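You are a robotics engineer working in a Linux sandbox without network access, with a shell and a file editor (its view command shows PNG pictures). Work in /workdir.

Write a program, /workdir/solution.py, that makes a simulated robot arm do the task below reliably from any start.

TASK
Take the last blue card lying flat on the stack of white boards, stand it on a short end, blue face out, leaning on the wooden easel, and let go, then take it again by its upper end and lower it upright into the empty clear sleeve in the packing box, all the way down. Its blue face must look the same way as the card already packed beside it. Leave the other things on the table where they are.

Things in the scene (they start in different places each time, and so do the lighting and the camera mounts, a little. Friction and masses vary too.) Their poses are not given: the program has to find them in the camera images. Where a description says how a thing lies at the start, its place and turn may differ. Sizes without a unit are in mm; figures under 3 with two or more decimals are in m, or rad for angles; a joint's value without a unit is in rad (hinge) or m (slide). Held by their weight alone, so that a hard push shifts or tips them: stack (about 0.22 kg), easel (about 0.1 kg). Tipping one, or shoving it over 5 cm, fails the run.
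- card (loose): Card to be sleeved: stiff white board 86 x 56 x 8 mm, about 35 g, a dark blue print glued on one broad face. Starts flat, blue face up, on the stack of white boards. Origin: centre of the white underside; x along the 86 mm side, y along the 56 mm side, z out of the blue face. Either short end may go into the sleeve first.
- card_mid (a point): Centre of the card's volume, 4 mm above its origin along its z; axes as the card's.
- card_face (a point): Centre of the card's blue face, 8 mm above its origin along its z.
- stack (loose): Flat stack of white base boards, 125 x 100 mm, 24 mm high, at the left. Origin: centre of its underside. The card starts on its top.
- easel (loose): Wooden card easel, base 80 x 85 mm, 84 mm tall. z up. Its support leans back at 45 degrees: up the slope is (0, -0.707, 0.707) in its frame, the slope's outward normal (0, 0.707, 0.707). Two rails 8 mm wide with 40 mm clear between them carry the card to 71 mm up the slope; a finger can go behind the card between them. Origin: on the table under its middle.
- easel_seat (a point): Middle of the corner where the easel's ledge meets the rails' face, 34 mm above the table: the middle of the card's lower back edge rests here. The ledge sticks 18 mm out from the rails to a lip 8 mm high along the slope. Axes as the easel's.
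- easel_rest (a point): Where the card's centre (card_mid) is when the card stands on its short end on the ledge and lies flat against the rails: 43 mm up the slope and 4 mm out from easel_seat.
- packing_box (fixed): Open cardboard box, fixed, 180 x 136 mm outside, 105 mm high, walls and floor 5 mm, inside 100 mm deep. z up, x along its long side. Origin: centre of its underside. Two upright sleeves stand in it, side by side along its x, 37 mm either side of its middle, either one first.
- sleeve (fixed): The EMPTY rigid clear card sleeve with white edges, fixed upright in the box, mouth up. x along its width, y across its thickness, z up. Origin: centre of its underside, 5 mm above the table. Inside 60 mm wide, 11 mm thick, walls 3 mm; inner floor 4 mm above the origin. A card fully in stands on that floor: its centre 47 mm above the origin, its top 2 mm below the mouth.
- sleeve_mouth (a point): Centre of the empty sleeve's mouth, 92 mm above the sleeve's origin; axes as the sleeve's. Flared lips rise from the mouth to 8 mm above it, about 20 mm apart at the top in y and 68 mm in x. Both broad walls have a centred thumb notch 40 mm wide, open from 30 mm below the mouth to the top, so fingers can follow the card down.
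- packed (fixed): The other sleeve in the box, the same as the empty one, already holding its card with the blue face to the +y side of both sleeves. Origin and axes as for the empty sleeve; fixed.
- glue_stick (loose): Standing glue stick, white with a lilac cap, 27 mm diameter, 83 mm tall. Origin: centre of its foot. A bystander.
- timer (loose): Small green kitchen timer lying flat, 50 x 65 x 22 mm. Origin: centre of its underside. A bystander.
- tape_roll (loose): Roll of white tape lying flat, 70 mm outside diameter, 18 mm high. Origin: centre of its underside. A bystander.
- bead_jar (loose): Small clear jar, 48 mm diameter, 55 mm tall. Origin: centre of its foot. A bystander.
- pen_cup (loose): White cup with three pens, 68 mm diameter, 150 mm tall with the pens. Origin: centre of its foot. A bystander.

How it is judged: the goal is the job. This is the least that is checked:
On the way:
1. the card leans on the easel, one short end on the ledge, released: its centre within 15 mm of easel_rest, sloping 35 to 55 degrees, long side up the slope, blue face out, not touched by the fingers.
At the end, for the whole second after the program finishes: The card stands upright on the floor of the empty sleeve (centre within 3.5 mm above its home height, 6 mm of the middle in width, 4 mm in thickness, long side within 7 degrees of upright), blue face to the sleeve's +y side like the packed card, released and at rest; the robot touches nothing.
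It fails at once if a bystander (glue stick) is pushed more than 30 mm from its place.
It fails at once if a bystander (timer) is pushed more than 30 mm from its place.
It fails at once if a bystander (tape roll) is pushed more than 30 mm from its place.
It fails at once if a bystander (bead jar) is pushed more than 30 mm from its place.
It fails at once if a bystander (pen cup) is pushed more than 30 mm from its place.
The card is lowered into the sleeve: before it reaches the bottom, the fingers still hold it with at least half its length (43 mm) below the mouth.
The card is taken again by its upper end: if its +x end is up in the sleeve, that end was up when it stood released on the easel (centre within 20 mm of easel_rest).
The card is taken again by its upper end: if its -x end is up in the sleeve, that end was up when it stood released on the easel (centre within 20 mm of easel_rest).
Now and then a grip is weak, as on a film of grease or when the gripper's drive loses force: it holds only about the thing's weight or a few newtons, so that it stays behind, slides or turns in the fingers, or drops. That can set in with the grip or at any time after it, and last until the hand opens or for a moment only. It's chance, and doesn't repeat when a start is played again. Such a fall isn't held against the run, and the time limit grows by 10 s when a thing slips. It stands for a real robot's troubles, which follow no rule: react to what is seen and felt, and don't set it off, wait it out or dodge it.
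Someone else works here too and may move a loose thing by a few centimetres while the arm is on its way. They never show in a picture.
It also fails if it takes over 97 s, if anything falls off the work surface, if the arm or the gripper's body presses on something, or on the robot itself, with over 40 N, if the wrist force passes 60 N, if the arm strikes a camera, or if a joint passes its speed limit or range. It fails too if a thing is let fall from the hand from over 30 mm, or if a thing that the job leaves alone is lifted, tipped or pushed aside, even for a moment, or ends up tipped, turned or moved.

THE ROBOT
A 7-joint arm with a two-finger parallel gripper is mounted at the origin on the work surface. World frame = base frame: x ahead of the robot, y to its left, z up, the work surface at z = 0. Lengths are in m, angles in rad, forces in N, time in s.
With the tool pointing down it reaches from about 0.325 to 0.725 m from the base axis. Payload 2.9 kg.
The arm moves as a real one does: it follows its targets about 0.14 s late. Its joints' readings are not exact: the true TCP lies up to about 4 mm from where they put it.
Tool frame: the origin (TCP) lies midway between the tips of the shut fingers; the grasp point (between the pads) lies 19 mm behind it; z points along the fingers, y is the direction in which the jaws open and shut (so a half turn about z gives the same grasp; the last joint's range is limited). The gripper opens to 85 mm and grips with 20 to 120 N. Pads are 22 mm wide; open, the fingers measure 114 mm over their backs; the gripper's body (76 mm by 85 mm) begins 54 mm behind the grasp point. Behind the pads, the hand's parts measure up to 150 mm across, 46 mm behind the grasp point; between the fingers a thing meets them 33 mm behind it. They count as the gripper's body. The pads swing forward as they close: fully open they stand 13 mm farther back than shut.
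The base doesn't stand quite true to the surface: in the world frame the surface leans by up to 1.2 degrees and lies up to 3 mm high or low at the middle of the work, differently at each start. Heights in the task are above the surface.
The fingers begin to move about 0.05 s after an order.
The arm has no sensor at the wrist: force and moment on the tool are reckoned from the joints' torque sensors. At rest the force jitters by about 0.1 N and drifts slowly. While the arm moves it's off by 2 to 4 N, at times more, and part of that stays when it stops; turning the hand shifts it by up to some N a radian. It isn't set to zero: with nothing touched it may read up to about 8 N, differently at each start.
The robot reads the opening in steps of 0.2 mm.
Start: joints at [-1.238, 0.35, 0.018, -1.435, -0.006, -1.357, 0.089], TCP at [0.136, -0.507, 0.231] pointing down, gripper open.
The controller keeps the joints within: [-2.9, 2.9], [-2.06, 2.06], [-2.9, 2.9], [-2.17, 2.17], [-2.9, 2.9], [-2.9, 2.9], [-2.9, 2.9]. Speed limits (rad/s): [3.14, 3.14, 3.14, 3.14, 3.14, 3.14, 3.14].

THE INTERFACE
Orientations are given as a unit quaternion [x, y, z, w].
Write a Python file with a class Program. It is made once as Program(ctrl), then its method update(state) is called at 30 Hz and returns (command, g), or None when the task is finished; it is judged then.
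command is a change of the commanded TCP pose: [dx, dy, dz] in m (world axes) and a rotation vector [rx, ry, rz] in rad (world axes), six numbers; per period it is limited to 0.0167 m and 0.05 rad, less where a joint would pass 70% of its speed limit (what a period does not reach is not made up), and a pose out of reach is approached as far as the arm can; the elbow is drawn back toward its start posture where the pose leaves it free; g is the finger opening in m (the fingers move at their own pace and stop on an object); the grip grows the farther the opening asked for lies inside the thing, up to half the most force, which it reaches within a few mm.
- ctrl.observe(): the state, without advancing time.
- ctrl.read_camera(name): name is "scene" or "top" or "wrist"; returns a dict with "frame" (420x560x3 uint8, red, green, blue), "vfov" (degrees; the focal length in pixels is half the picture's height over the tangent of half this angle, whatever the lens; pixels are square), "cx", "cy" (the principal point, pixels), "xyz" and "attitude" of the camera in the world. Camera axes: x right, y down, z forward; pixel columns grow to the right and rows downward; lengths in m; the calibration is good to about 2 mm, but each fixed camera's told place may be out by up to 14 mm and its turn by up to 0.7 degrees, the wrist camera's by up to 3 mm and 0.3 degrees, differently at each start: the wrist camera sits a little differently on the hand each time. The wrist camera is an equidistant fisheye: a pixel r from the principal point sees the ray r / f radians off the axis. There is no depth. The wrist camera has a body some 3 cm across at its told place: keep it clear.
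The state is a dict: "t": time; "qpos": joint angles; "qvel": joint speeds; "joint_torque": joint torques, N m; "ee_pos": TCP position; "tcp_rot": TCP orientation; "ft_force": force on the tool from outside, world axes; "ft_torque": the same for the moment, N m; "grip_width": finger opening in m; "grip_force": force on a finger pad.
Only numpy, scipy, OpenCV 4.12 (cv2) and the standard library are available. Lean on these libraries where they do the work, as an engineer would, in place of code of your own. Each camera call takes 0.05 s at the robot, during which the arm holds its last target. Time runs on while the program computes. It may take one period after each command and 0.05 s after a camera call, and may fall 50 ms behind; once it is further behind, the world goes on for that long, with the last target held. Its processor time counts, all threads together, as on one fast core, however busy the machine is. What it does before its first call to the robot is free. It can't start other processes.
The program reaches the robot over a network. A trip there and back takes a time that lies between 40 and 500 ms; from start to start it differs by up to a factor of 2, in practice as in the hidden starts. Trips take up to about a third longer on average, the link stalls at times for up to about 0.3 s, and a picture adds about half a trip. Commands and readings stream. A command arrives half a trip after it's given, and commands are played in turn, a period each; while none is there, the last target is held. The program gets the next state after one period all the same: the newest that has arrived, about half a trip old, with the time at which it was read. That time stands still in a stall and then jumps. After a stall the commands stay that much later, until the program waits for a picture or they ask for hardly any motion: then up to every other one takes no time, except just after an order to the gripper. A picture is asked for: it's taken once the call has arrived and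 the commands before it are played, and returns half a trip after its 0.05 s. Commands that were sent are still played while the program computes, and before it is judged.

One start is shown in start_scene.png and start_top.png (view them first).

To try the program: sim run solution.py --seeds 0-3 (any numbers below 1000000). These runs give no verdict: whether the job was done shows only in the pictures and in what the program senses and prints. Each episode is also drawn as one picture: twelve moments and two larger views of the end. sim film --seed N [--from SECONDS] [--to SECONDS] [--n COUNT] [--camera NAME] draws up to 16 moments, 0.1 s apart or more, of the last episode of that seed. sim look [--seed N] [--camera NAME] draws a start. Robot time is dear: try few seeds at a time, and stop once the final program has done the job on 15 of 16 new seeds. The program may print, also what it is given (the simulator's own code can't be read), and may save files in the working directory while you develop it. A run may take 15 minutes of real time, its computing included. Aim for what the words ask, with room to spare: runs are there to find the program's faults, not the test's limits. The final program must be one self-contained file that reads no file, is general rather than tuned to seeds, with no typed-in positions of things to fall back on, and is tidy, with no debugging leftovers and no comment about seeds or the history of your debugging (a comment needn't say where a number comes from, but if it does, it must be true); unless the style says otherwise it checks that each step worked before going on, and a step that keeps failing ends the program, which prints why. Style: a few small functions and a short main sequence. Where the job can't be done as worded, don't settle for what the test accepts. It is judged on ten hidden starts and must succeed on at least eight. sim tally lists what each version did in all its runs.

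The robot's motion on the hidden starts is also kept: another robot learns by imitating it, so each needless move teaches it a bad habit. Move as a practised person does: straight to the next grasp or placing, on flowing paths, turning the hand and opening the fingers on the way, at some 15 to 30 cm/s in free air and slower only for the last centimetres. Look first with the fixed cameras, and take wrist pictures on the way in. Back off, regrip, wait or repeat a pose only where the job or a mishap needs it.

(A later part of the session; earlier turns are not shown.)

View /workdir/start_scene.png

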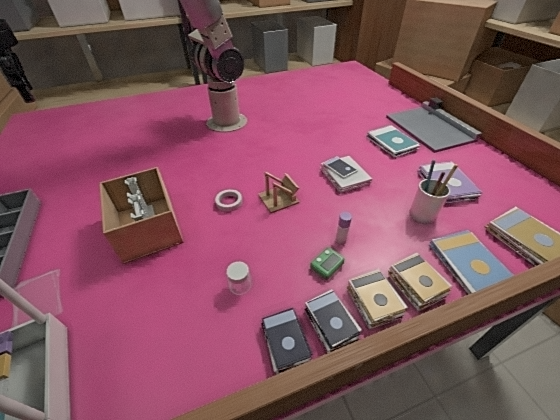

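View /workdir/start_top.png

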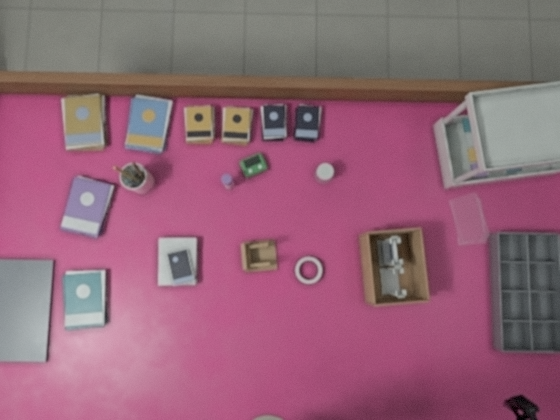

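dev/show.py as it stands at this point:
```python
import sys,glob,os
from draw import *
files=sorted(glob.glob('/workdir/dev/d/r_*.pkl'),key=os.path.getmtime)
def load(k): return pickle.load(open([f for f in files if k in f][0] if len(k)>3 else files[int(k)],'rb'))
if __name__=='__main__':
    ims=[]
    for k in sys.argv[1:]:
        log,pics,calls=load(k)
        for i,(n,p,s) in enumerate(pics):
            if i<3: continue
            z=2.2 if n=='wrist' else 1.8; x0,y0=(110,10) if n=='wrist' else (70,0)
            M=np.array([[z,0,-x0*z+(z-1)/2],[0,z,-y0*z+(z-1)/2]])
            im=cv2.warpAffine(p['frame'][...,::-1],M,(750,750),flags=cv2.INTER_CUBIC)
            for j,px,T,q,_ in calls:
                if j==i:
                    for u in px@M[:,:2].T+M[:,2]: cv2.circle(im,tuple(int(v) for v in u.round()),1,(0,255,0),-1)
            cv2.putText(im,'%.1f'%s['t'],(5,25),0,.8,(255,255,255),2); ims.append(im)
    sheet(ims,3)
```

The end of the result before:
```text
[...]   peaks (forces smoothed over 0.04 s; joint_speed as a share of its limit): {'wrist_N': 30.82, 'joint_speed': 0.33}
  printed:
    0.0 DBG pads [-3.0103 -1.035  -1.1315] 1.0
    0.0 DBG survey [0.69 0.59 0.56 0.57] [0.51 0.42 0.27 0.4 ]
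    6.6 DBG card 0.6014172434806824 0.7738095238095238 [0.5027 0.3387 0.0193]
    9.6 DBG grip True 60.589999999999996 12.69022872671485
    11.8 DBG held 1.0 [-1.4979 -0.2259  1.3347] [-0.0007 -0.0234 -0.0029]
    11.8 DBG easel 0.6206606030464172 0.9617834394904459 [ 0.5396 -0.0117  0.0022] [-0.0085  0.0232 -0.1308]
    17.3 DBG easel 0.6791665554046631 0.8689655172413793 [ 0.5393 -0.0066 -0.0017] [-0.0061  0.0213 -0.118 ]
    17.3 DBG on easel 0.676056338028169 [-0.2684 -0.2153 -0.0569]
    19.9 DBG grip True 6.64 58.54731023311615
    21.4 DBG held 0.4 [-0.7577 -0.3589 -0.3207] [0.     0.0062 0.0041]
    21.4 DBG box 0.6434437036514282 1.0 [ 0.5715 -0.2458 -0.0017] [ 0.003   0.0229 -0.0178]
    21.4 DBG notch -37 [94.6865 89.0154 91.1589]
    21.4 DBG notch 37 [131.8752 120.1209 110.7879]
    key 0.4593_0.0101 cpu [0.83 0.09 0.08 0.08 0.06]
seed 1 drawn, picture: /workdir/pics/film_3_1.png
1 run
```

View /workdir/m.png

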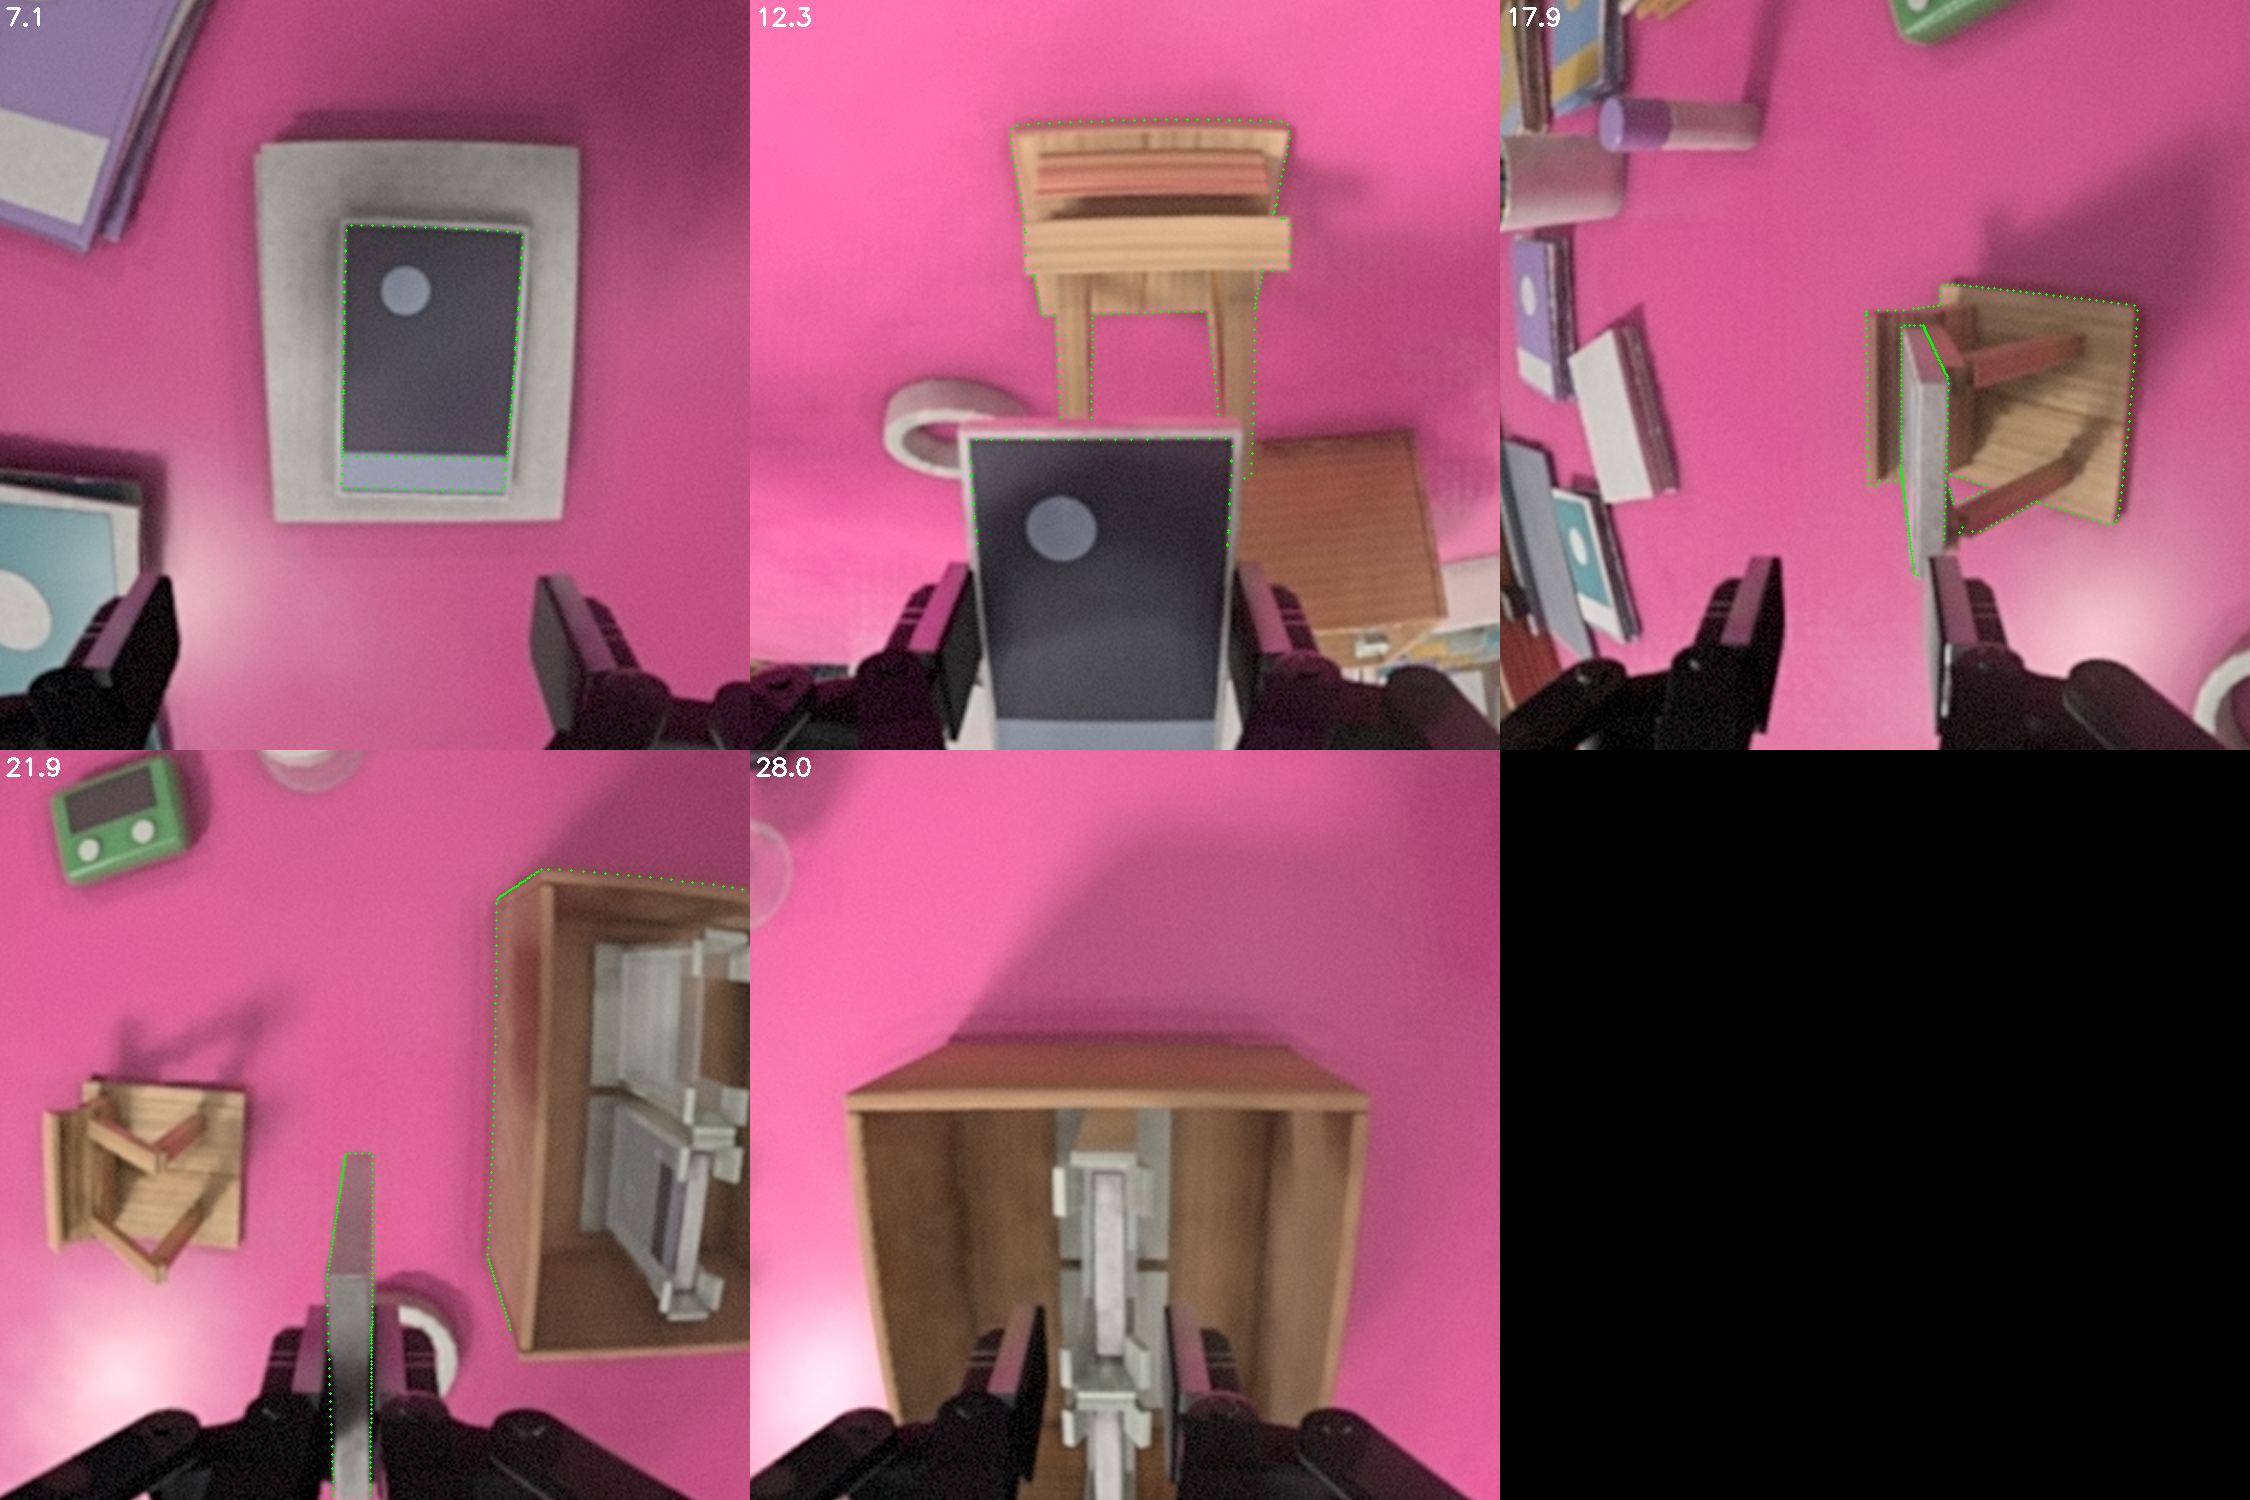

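```bash
cd /workdir/dev; cat > tr.py <<'E'
from show import *
log,pics,calls=load(sys.argv[1]); st=int(sys.argv[2]); rs=list(map(float,sys.argv[3:]))
for l in log[::st]:
    if any(a<=l['t']<=b for a,b in zip(rs[::2],rs[1::2])):
        print('%.2f'%l['t'],(l['ee_pos']*1e3).round(1),((l['ee_pos']-l['target'][:3,3])*1e3).round(1),l['ft_force'].round(1),'%.1f %.1f %.1f'%(l['g'],l['grip_width']*1e3,l['grip_force']))
E
python3 tr.py -1 2 7.8 10.6 13 15.3 18.8 20.6 22.8 27.5; sim tally
```

View /workdir/pics/film_3_1.png

```text
7.83 [464.5 355.3  92.6] [-35.3  15.6  52.8] [-0.4  1.4  1.5] 78.0 78.0 0.0
7.85 [465.2 355.5  91.7] [-35.8  16.1  57. ] [-0.2  1.9  1.7] 78.0 78.0 0.0
7.92 [469.6 354.3  86.9] [-32.1  15.2  56.4] [-0.8  0.9  1. ] 78.0 78.0 0.0
8.03 [480.1 349.4  74.8] [-22.   10.4  47.8] [1.1 1.1 0.9] 78.0 78.0 0.0
8.09 [486.4 345.9  65.9] [-16.    7.1  41.7] [0.4 2.1 1.7] 78.0 78.0 0.0
8.18 [494.1 340.3  54.4] [-8.5  1.5 32.5] [1.3 1.6 1. ] 78.0 78.0 0.0
8.23 [497.2 337.9  49.4] [-5.5 -0.9 29.6] [ 0.3  3.3 -0. ] 78.0 78.0 0.0
8.30 [500.6 335.4  44. ] [-2.1 -3.4 26.1] [-0.2  0.5  0.8] 78.0 78.0 0.0
8.37 [503.5 333.4  40. ] [ 0.9 -5.4 23.3] [-0.  -0.4  1.8] 78.0 78.0 0.0
8.45 [504.4 333.9  34.7] [ 1.7 -4.8 18.3] [ 0.1  1.7 -0.3] 78.0 78.0 0.0
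8.48 [504.2 334.7  32.7] [ 1.5 -4.  16.2] [0.2 1.5 1.3] 78.0 78.0 0.0
8.55 [503.6 336.3  29.1] [ 0.9 -2.4 12.6] [-0.1  1.4  1.5] 78.0 78.0 0.0
8.64 [502.5 338.8  25.1] [-0.2  0.1  8.6] [-0.5  1.3  0.9] 78.0 78.0 0.0
8.70 [501.4 340.7  23. ] [-1.2  2.   6.5] [-0.2  0.7  0.9] 78.0 78.0 0.0
8.77 [499.7 343.8  20.8] [-3.   5.   4.3] [0.8 1.9 0.4] 78.0 78.0 0.0
8.83 [499.1 346.3  18.8] [-3.6  7.6  2.4] [-1.4  3.2  1.2] 78.0 78.0 0.0
8.90 [500.4 343.7  17.7] [-2.2  5.   1.2] [-0.4  1.7  1.6] 78.0 78.0 0.0
8.97 [501.1 340.8  16.9] [-1.5  2.1  0.4] [-0.7  2.7 -0.1] 78.0 78.0 0.0
9.05 [501.2 339.2  16.5] [-1.5  0.4  0.1] [-0.   2.  -0.4] 78.0 78.0 0.0
9.11 [501.6 339.1  16.7] [-1.   0.3  0.2] [ 0.2  1.4 -0.1] 53.0 78.0 0.0
9.18 [501.8 339.2  16.7] [-0.9  0.5  0.3] [0.4 1.1 0.2] 53.0 78.0 0.0
9.24 [501.8 339.4  16.7] [-0.9  0.6  0.2] [0.1 1.8 0.3] 53.0 78.0 0.0
9.31 [502.1 339.   16.7] [-0.6  0.3  0.3] [-0.1  2.2  0.1] 53.0 78.0 0.0
9.38 [502.3 338.8  16.7] [-0.4  0.1  0.3] [-0.2  1.7  0.4] 53.0 78.0 0.0
9.45 [502.4 338.8  16.7] [-0.3  0.   0.3] [-0.1  1.8  0.4] 53.0 78.0 0.0
9.48 [502.4 338.8  16.8] [-0.3  0.   0.3] [0.  1.9 0.3] 53.0 78.0 0.0
9.55 [502.5 338.7  16.8] [-0.2 -0.   0.3] [0.  2.1 0.4] 53.0 71.2 0.0
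9.62 [505.7 335.3  18.9] [ 3.  -3.4  2.3] [-7.  -2.4 26.6] 53.0 60.6 12.7
9.72 [508.1 333.4  20.3] [ 5.5 -5.4  2.7] [-7.  -0.6 27.8] 53.0 54.1 61.1
9.78 [508.1 333.4  20.4] [ 5.4 -5.2 -0.5] [-5.9 -2.4 25.2] 53.0 54.1 60.4
9.85 [508.1 333.4  20.4] [ 5.4 -4.4 -6.3] [-4.6 -2.3 21.9] 53.0 54.1 58.4
9.92 [508.1 333.4  20.5] [  5.2  -2.3 -14.3] [-4.1 -1.1 19.2] 53.0 54.1 57.6
9.98 [508.1 333.3  20.5] [  4.8   2.1 -23.9] [-3.1 -0.4 16.6] 53.0 54.1 56.6
10.05 [508.1 333.3  20.6] [  4.2   9.3 -34.1] [-2.  -0.2 14.6] 53.0 54.1 56.8
10.11 [508.1 333.3  20.6] [  3.4  19.6 -44.2] [-2.3 -0.  14.7] 53.0 54.1 56.7
10.18 [508.1 333.3  20.6] [  2.3  32.9 -53.8] [-1.4 -0.2 12. ] 53.0 53.9 55.5
10.22 [508.1 333.3  20.7] [  1.1  48.6 -62.5] [-1.4 -0.7  9.4] 53.0 53.9 55.2
10.31 [507.1 333.1  21. ] [ -1.2  65.1 -69.6] [1.8 1.5 0.4] 53.0 53.9 52.8
10.38 [504.4 333.1  23. ] [ -5.2  82.  -73.7] [ 3.7 -1.  -1.4] 53.0 53.9 52.7
10.45 [502.7 331.4  31.8] [ -8.3  97.1 -70. ] [1.4 2.6 0.5] 53.0 53.9 52.7
10.52 [501.  330.4  41.3] [-11.3 112.9 -64.9] [ 1.4  3.2 -0.3] 53.0 53.9 52.7
10.57 [500.9 326.9  49.8] [-12.8 126.1 -60.4] [ 1.5  4.5 -2.5] 53.0 53.9 52.7
13.01 [530.8   2.2 133. ] [-8.6 20.4 46.3] [-3.1  3.1 -0.8] 53.0 53.9 52.7
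13.04 [531.6   0.8 132.9] [-8.3 19.  50.6] [-3.2  3.3  0.2] 53.0 53.9 52.7
13.11 [533.4  -1.7 129.5] [-6.8 16.2 50.8] [-2.5  4.1 -0.8] 53.0 53.9 52.7
13.20 [535.1  -7.2 119.6] [-5.4 10.3 43.8] [-4.1  3.6 -0.9] 53.0 53.9 52.7
13.28 [536.4 -12.2 110.2] [-4.2  4.8 36.7] [-1.3  4.5 -1.7] 53.0 53.9 52.7
13.33 [537.3 -15.5 103.1] [-3.4  1.  31.6] [-1.2  3.8 -2.1] 53.0 53.9 52.7
13.41 [538.3 -19.2  95.2] [-2.5 -3.1 25.3] [-2.3  2.8 -1.4] 53.0 53.9 52.7
13.47 [538.9 -21.9  89.3] [-2.  -6.4 21. ] [-1.3  4.7 -1.2] 53.0 53.9 52.7
13.53 [539.  -23.6  85.1] [-1.9 -8.6 18.1] [-1.3  3.  -1.5] 53.0 53.9 52.7
13.61 [539.2 -22.5  80.3] [-1.8 -7.7 13.9] [-1.9  3.5 -2.3] 53.0 53.9 52.7
13.68 [539.1 -21.   76.8] [-1.8 -6.2 10.5] [-1.6  3.4 -2.1] 53.0 53.9 52.7
13.74 [538.9 -19.4  74. ] [-2.  -4.6  7.7] [-2.   4.1 -2.5] 53.0 53.9 52.7
13.80 [538.7 -18.   72. ] [-2.2 -3.2  5.6] [-0.8  3.6 -3.8] 53.0 53.9 52.7
13.85 [538.6 -16.6  70.5] [-2.3 -1.8  4.1] [-2.   4.5 -3.6] 53.0 53.9 52.7
13.91 [539.1 -14.7  69.1] [-1.8  0.1  2.8] [-2.6  3.9 -4. ] 53.0 53.9 52.7
13.94 [539.5 -13.6  68.5] [-1.5  1.2  2.2] [-2.4  3.7 -4.3] 53.0 53.9 52.7
14.01 [539.9 -11.7  67.3] [-1.   3.1  1. ] [-2.   4.5 -3.1] 53.0 53.9 52.8
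14.10 [540.2 -12.9  66.7] [-0.7  1.9  0.4] [-2.6  4.1 -2.8] 53.0 53.9 52.7
14.14 [540.4 -13.3  66.7] [-0.6  1.4  0.3] [-2.4  4.2 -2.6] 53.0 53.9 52.7
14.21 [540.5 -13.8  66.6] [-0.4  1.   0.3] [-1.8  4.6 -2.6] 76.0 53.9 52.7
14.33 [540.7 -14.5  66.6] [-0.3  0.3  0.3] [-2.4  4.1 -2.5] 76.0 53.9 52.7
14.40 [540.7 -14.7  66.6] [-0.2  0.1  0.3] [-2.9  4.4 -2.7] 76.0 53.9 52.7
14.47 [540.7 -14.8  66.6] [-0.2 -0.1  0.3] [-2.9  4.5 -3. ] 76.0 53.9 52.7
14.53 [540.8 -14.9  66.6] [-0.2 -0.1  0.3] [-2.9  4.4 -2.9] 76.0 53.9 52.7
14.61 [540.8 -15.   66.6] [-0.2 -0.2  0.3] [-2.9  4.6 -2.9] 76.0 53.9 52.7
14.67 [540.8 -15.   66.7] [-0.2 -0.5  0. ] [-2.8  4.6 -2.4] 76.0 61.1 0.0
14.73 [540.8 -15.1  66.7] [-0.4 -2.1 -1.5] [-2.8  4.7 -2.4] 76.0 70.4 0.0
14.81 [540.8 -15.   66.7] [-0.9 -5.2 -5. ] [-2.7  4.5 -2.5] 76.0 75.9 0.0
14.85 [540.8 -14.9  66.7] [ -1.6  -9.9 -10.5] [-2.8  4.7 -2.3] 76.0 76.0 0.0
14.92 [540.8 -14.9  66.6] [ -2.3 -15.5 -17.7] [-2.9  4.9 -2.4] 76.0 76.0 0.0
14.97 [540.8 -14.9  66.6] [ -2.9 -20.8 -25.6] [-2.9  4.7 -2.4] 76.0 76.0 0.0
15.06 [540.8 -14.9  66.7] [ -3.2 -24.9 -33.4] [-2.7  4.6 -2.6] 76.0 76.0 0.0
15.12 [540.9 -14.6  66.9] [ -3.1 -27.2 -40.4] [-3.3  3.7 -1.8] 76.0 76.0 0.0
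15.19 [541.8 -13.1  67.5] [ -1.9 -27.  -45.8] [-2.   3.7 -3.2] 76.0 76.0 0.0
15.22 [542.  -12.1  68.3] [ -1.3 -26.3 -49.9] [-2.6  3.6 -3.9] 76.0 76.0 0.0
15.29 [541.8  -9.4  71.1] [ -1.  -23.1 -51.3] [-3.1  4.  -4. ] 76.0 76.0 0.0
18.87 [537.  -40.8 101.9] [ -2.5 -20.3  21.7] [ 1.5 -2.1  1. ] 32.0 32.0 0.0
18.93 [538.5 -37.6  97. ] [ -1.  -17.1  16.8] [ 0.8 -3.4  1.4] 32.0 32.0 0.0
18.97 [538.8 -35.5  94.7] [ -0.7 -15.   14.5] [ 1.4 -3.1  0.5] 32.0 32.0 0.0
19.03 [539.2 -31.6  90.9] [ -0.3 -11.1  10.7] [ 0.4 -2.8  0.1] 32.0 32.0 0.0
19.13 [539.3 -27.1  86.3] [-0.1 -6.6  6. ] [ 0.5 -2.5  0.7] 32.0 32.0 0.0
19.20 [539.5 -24.7  84. ] [-0.  -4.2  3.8] [ 0.7 -2.   1.3] 32.0 32.0 0.0
19.26 [539.5 -22.8  82.5] [-0.  -2.3  2.2] [ 1.3 -2.3  0.8] 32.0 32.0 0.0
19.33 [539.5 -20.7  81.3] [ 0.  -0.2  1.1] [ 1.8 -1.8  0.2] 5.0 32.0 0.0
19.40 [539.6 -19.3  80.9] [0.1 1.2 0.6] [ 2.6 -2.1 -0.2] 5.0 32.0 0.0
19.43 [539.6 -19.   80.7] [0.1 1.5 0.5] [ 2.2 -2.  -0.1] 5.0 32.0 0.0
19.49 [539.5 -18.4  80.4] [0.  2.1 0.2] [ 2.1 -2.6  0.3] 5.0 32.0 0.0
19.60 [539.4 -18.6  80. ] [-0.1  1.9 -0.2] [ 1.8 -2.4  0.3] 5.0 32.0 0.0
19.67 [539.3 -19.2  79.8] [-0.2  1.3 -0.5] [ 1.1 -1.8  0.1] 5.0 32.0 0.0
19.73 [539.1 -20.   79.6] [-0.3  0.5 -0.7] [ 0.5 -2.1  0. ] 5.0 30.5 0.0
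19.77 [539.1 -20.4  79.5] [-0.4  0.1 -0.8] [ 0.6 -2.2 -0.7] 5.0 26.1 0.0
19.80 [539.1 -20.9  79.4] [-0.4 -0.4 -0.8] [ 0.8 -2.3 -0.2] 5.0 21.2 0.0
19.93 [539.4 -20.9  79.7] [-0.1 -0.4 -0.6] [ 1.4 -3.3  4.7] 5.0 6.6 58.5
19.99 [539.4 -20.7  79.7] [-0.1  0.1 -1.6] [ 0.7 -2.1  5. ] 5.0 6.6 58.6
20.07 [539.4 -20.7  79.7] [ 0.   1.1 -4.7] [ 0.1 -3.1  6.9] 5.0 6.6 58.9
20.13 [539.4 -20.7  79.7] [  0.2   3.  -10.2] [ 0.3 -3.2  7.5] 5.0 6.6 59.0
20.18 [539.4 -20.7  79.7] [  0.3   6.1 -18. ] [ 0.4 -3.4  7.8] 5.0 6.6 59.0
20.27 [539.4 -20.7  79.7] [  0.3  10.6 -28. ] [ 0.4 -3.2  7.3] 5.0 6.6 59.0
20.32 [539.4 -20.7  79.7] [  0.1  16.8 -39.5] [ 0.5 -3.1  7.3] 5.0 6.6 59.0
20.39 [539.4 -20.7  79.7] [ -0.3  24.8 -52.1] [ 0.7 -2.9  6.9] 5.0 6.6 58.9
20.45 [539.4 -20.7  79.7] [ -1.1  34.6 -64.6] [ 1.4 -1.8  3.5] 5.0 6.6 58.5
20.50 [539.1 -21.   79.8] [ -2.3  44.4 -75.6] [ 1.1 -1.7 -0.1] 5.0 6.6 58.5
20.57 [538.9 -22.1  81.3] [ -3.6  52.9 -83.1] [ 2.3 -2.5 -0.8] 5.0 6.6 58.4
22.81 [ 571.3 -166.   201.1] [-35.8  70.4  13.9] [1.  2.1 0.2] 5.0 6.6 58.5
22.89 [ 578.8 -180.5  200. ] [-31.   61.1  15.6] [1.2 3.1 0.4] 5.0 6.6 58.5
22.96 [ 584.8 -192.   198.8] [-27.   53.3  18. ] [0.6 2.8 0.8] 5.0 6.6 58.5
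23.02 [ 589.6 -201.9  197.5] [-22.9  45.   20.8] [-0.2  3.5  0.5] 5.0 6.6 58.5
23.09 [ 594.9 -214.5  195.7] [-17.6  32.5  23.1] [0.5 3.8 0.8] 5.0 6.6 58.5
23.16 [ 598.3 -225.4  193.9] [-14.1  21.6  25.2] [ 0.8  1.2 -0.3] 5.0 6.6 58.5
23.23 [ 601.  -234.8  192.1] [-11.3  12.2  26.9] [ 2.7  0.5 -0.5] 5.0 6.6 58.5
23.27 [ 603.5 -238.2  190.7] [-8.7  8.8 28.5] [ 1.6  0.5 -0.1] 5.0 6.6 58.5
23.35 [ 608.  -243.1  187.4] [-4.1  3.9 28.1] [0.8 0.9 0.4] 5.0 6.6 58.5
23.42 [ 609.9 -245.9  184.6] [-2.1  1.1 28.4] [1.6 1.  0.3] 5.0 6.6 58.5
23.48 [ 610.6 -247.3  181.2] [-1.4 -0.3 28.6] [1.4 2.  1.1] 5.0 6.6 58.5
23.53 [ 610.4 -247.5  177.9] [-1.5 -0.6 29.3] [ 1.1  2.3 -0.5] 5.0 6.6 58.5
23.62 [ 613.1 -248.2  174.9] [ 1.3 -1.3 31. ] [1.1 1.8 0.5] 5.0 6.6 58.5
23.68 [ 614.1 -248.3  171.1] [ 2.4 -1.4 32.5] [ 2.   1.5 -0.5] 5.0 6.6 58.5
23.76 [ 613.6 -247.8  166.5] [ 2. -1. 34.] [ 1.7  0.8 -0.3] 5.0 6.6 58.5
23.82 [ 613.2 -247.5  162.8] [ 1.8 -0.7 37.3] [2.7 0.  0.4] 5.0 6.6 58.5
23.87 [ 613.1 -247.3  160.7] [ 1.8 -0.5 43. ] [1.5 0.4 0.1] 5.0 6.6 58.5
23.90 [ 612.9 -247.2  158.9] [ 1.9 -0.4 49.5] [ 1.7  0.8 -0.6] 5.0 6.6 58.5
24.01 [ 612.7 -246.7  152.6] [ 1.9  0.1 50.9] [0.9 1.8 0. ] 5.0 6.6 58.5
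24.08 [ 612.5 -246.6  147.7] [ 1.8  0.2 52.3] [ 0.6 -0.  -1.5] 5.0 6.6 58.5
24.14 [ 612.2 -247.   143.4] [ 1.6 -0.2 53.1] [-0.2  1.2  0.1] 5.0 6.6 58.5
24.16 [ 612.1 -247.1  142.1] [ 1.6 -0.4 56.1] [-0.3  1.5  1.5] 5.0 6.6 58.5
24.23 [ 611.6 -247.4  136.4] [ 1.2 -0.7 53.9] [0.6 2.4 0.7] 5.0 6.6 58.6
24.34 [ 610.8 -247.3  124.5] [ 0.4 -0.6 44.8] [0.3 1.9 0.9] 5.0 6.6 58.5
24.41 [ 610.5 -247.2  116.7] [ 0.3 -0.5 39.3] [ 0.1  2.8 -0.8] 5.0 6.6 58.5
24.49 [ 610.4 -247.1  106.9] [ 0.1 -0.5 31.4] [ 1.1  2.5 -0.6] 5.0 6.6 58.5
24.55 [ 610.2 -247.1  100.8] [ 0.  -0.4 26.9] [ 1.9  1.7 -0.7] 5.0 6.6 58.5
24.62 [ 610.2 -247.    94.9] [ 0.  -0.3 22.2] [ 1.6  1.5 -0. ] 5.0 6.6 58.5
24.68 [ 610.1 -247.1   89.9] [-0.1 -0.4 18.3] [1.4 2.4 0.6] 5.0 6.6 58.5
24.74 [ 610.1 -247.    86.3] [-0.  -0.4 15.8] [0.8 1.6 0.6] 5.0 6.6 58.5
24.82 [ 610.1 -247.    82.5] [-0.  -0.4 13. ] [0.5 1.4 0.4] 5.0 6.6 58.5
24.89 [ 610.1 -247.    79.5] [-0.  -0.3 10.9] [1.4 0.7 0.8] 5.0 6.6 58.5
24.96 [ 610.1 -247.    77.3] [ 0.  -0.3  9.6] [ 1.8  1.7 -0.2] 5.0 6.6 58.5
24.98 [ 610.1 -247.    76.8] [ 0.  -0.3  9.3] [ 1.2  1.1 -0.3] 5.0 6.6 58.5
25.04 [ 610.  -247.    75.1] [-0.  -0.3  7.6] [1.8 0.9 0.2] 5.0 6.6 58.5
25.12 [ 610.  -246.9   73.5] [-0.  -0.3  6. ] [2.1 1.5 0.4] 5.0 6.6 58.5
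25.23 [ 610.  -246.9   71.6] [-0.1 -0.3  4.2] [1.6 2.1 1.2] 5.0 6.6 58.5
25.28 [ 610.  -246.9   70.7] [-0.1 -0.3  3.2] [2.  2.3 1.2] 5.0 6.6 58.5
25.35 [ 609.9 -247.    69.7] [-0.2 -0.3  2.2] [1.7 2.3 0.7] 5.0 6.6 58.5
25.42 [ 610.  -246.9   69.5] [-0.1 -0.3  2. ] [1.1 2.6 4.3] 5.0 6.6 59.0
25.48 [ 610.1 -247.    69.4] [-0.  -0.3  1.9] [0.9 3.2 6.5] 5.0 6.6 59.3
25.55 [ 610.1 -247.    69.4] [ 0.  -0.3  1.9] [0.6 3.  7.3] 5.0 6.6 59.5
25.62 [ 610.1 -247.    69.4] [ 0.  -0.3  1.9] [0.5 3.1 7.9] 5.0 6.6 59.6
25.69 [ 610.1 -247.    69.4] [ 0.  -0.3  1.9] [0.6 3.3 8.1] 5.0 6.6 59.6
25.71 [ 610.1 -247.    69.4] [ 0.  -0.3  1.9] [0.7 3.4 8.2] 5.0 6.6 59.6
25.77 [ 610.1 -247.    69.4] [ 0.  -0.3  1.9] [0.6 3.2 8.4] 5.0 6.6 59.6
25.88 [ 610.1 -247.    69.4] [ 0.1 -0.3  1.9] [0.6 3.4 8.4] 5.0 6.6 59.6
25.92 [ 610.1 -247.    69.4] [ 0.1 -0.3  1.9] [0.5 3.3 8.3] 5.0 6.6 59.6
26.02 [ 610.1 -247.    69.4] [ 0.1 -0.3  1.9] [0.6 3.2 8.4] 5.0 6.6 59.6
26.07 [ 610.1 -247.    69.4] [ 0.  -0.3  1.9] [0.5 3.2 8.5] 26.0 6.6 59.6
26.13 [ 610.1 -247.    69.4] [ 0.  -0.3  1.9] [0.5 3.2 8.4] 26.0 6.6 59.6
26.22 [ 610.1 -247.    69.4] [ 0.1 -0.3  1.9] [0.6 3.2 8.6] 26.0 6.6 59.6
26.29 [ 610.1 -247.    69.4] [ 0.1 -0.3  1.9] [0.7 3.2 8.6] 26.0 6.6 59.6
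26.34 [ 610.1 -247.    69.4] [ 0.  -0.3  1.9] [0.7 3.3 8.7] 26.0 6.6 59.7
26.41 [ 610.1 -247.    69.4] [ 0.1 -0.3  1.9] [0.6 3.2 8.6] 26.0 6.6 59.7
26.44 [ 610.1 -246.9   69.4] [ 0.1 -0.3  1.9] [0.7 3.1 8.7] 26.0 6.6 59.7
26.51 [ 610.3 -247.    68.4] [ 0.3 -0.3  0.8] [ 1.7  2.3 -0.4] 26.0 12.6 0.0
26.60 [ 609.8 -247.2   67.7] [-0.2 -0.5 -0.8] [2.  1.7 0.3] 26.0 25.2 0.0
26.67 [ 609.7 -247.4   67.6] [-0.4 -0.8 -3.9] [1.9 1.1 0.6] 26.0 26.1 0.0
26.76 [ 609.8 -247.2   67.6] [-0.4 -0.5 -9.5] [1.8 1.4 0.5] 26.0 26.1 0.0
26.80 [ 609.8 -247.2   67.6] [ -0.7  -0.5 -17.9] [1.7 1.1 0.6] 26.0 26.1 0.0
26.80 [ 609.8 -247.2   67.6] [ -0.9  -0.5 -28.8] [1.7 1.1 0.6] 26.0 26.1 0.0
26.94 [ 610.1 -246.5   67.5] [ -0.9   0.3 -41.1] [ 1.5  1.  -0.5] 26.0 26.1 0.0
27.02 [ 610.2 -246.4   67.5] [ -1.    0.5 -52. ] [ 1.6  1.5 -0.6] 26.0 26.1 0.0
27.09 [ 610.3 -246.6   67.6] [ -1.2   0.3 -60.2] [ 1.6  1.  -0.2] 26.0 26.1 0.0
27.15 [ 609.9 -246.3   67.6] [ -1.7   0.6 -65.9] [ 1.5  0.2 -0.7] 26.0 26.1 0.0
27.18 [ 609.3 -246.    67.6] [ -2.3   0.9 -68.9] [ 1.4  0.3 -0.6] 26.0 26.1 0.0
27.29 [ 606.6 -244.6   68.7] [ -5.    2.2 -68.6] [ 1.   1.1 -3.4] 26.0 26.1 0.0
27.36 [ 607.2 -244.4   75.6] [ -4.5   2.5 -61.9] [ 0.2  2.2 -2.3] 26.0 26.1 0.0
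27.43 [ 608.6 -244.9   86.9] [ -3.    2.  -50.6] [ 1.4  2.2 -0.4] 26.0 26.1 0.0
version 1, dev/ex0.py: 1 runs, on seeds 1; peak wrist force 2 N, highest fall 0 mm, largest shift of a thing to be left alone 0 mm
version 2, dev/ex1.py: 1 runs, on seeds 1; peak wrist force 2 N, highest fall 0 mm, largest shift of a thing to be left alone 0 mm
version 3, dev/rec.py: 1 runs, on seeds 1; peak wrist force 31 N, highest fall 0 mm, largest shift of a thing to be left alone 4 mm
The program as it stands hasn't run.
```

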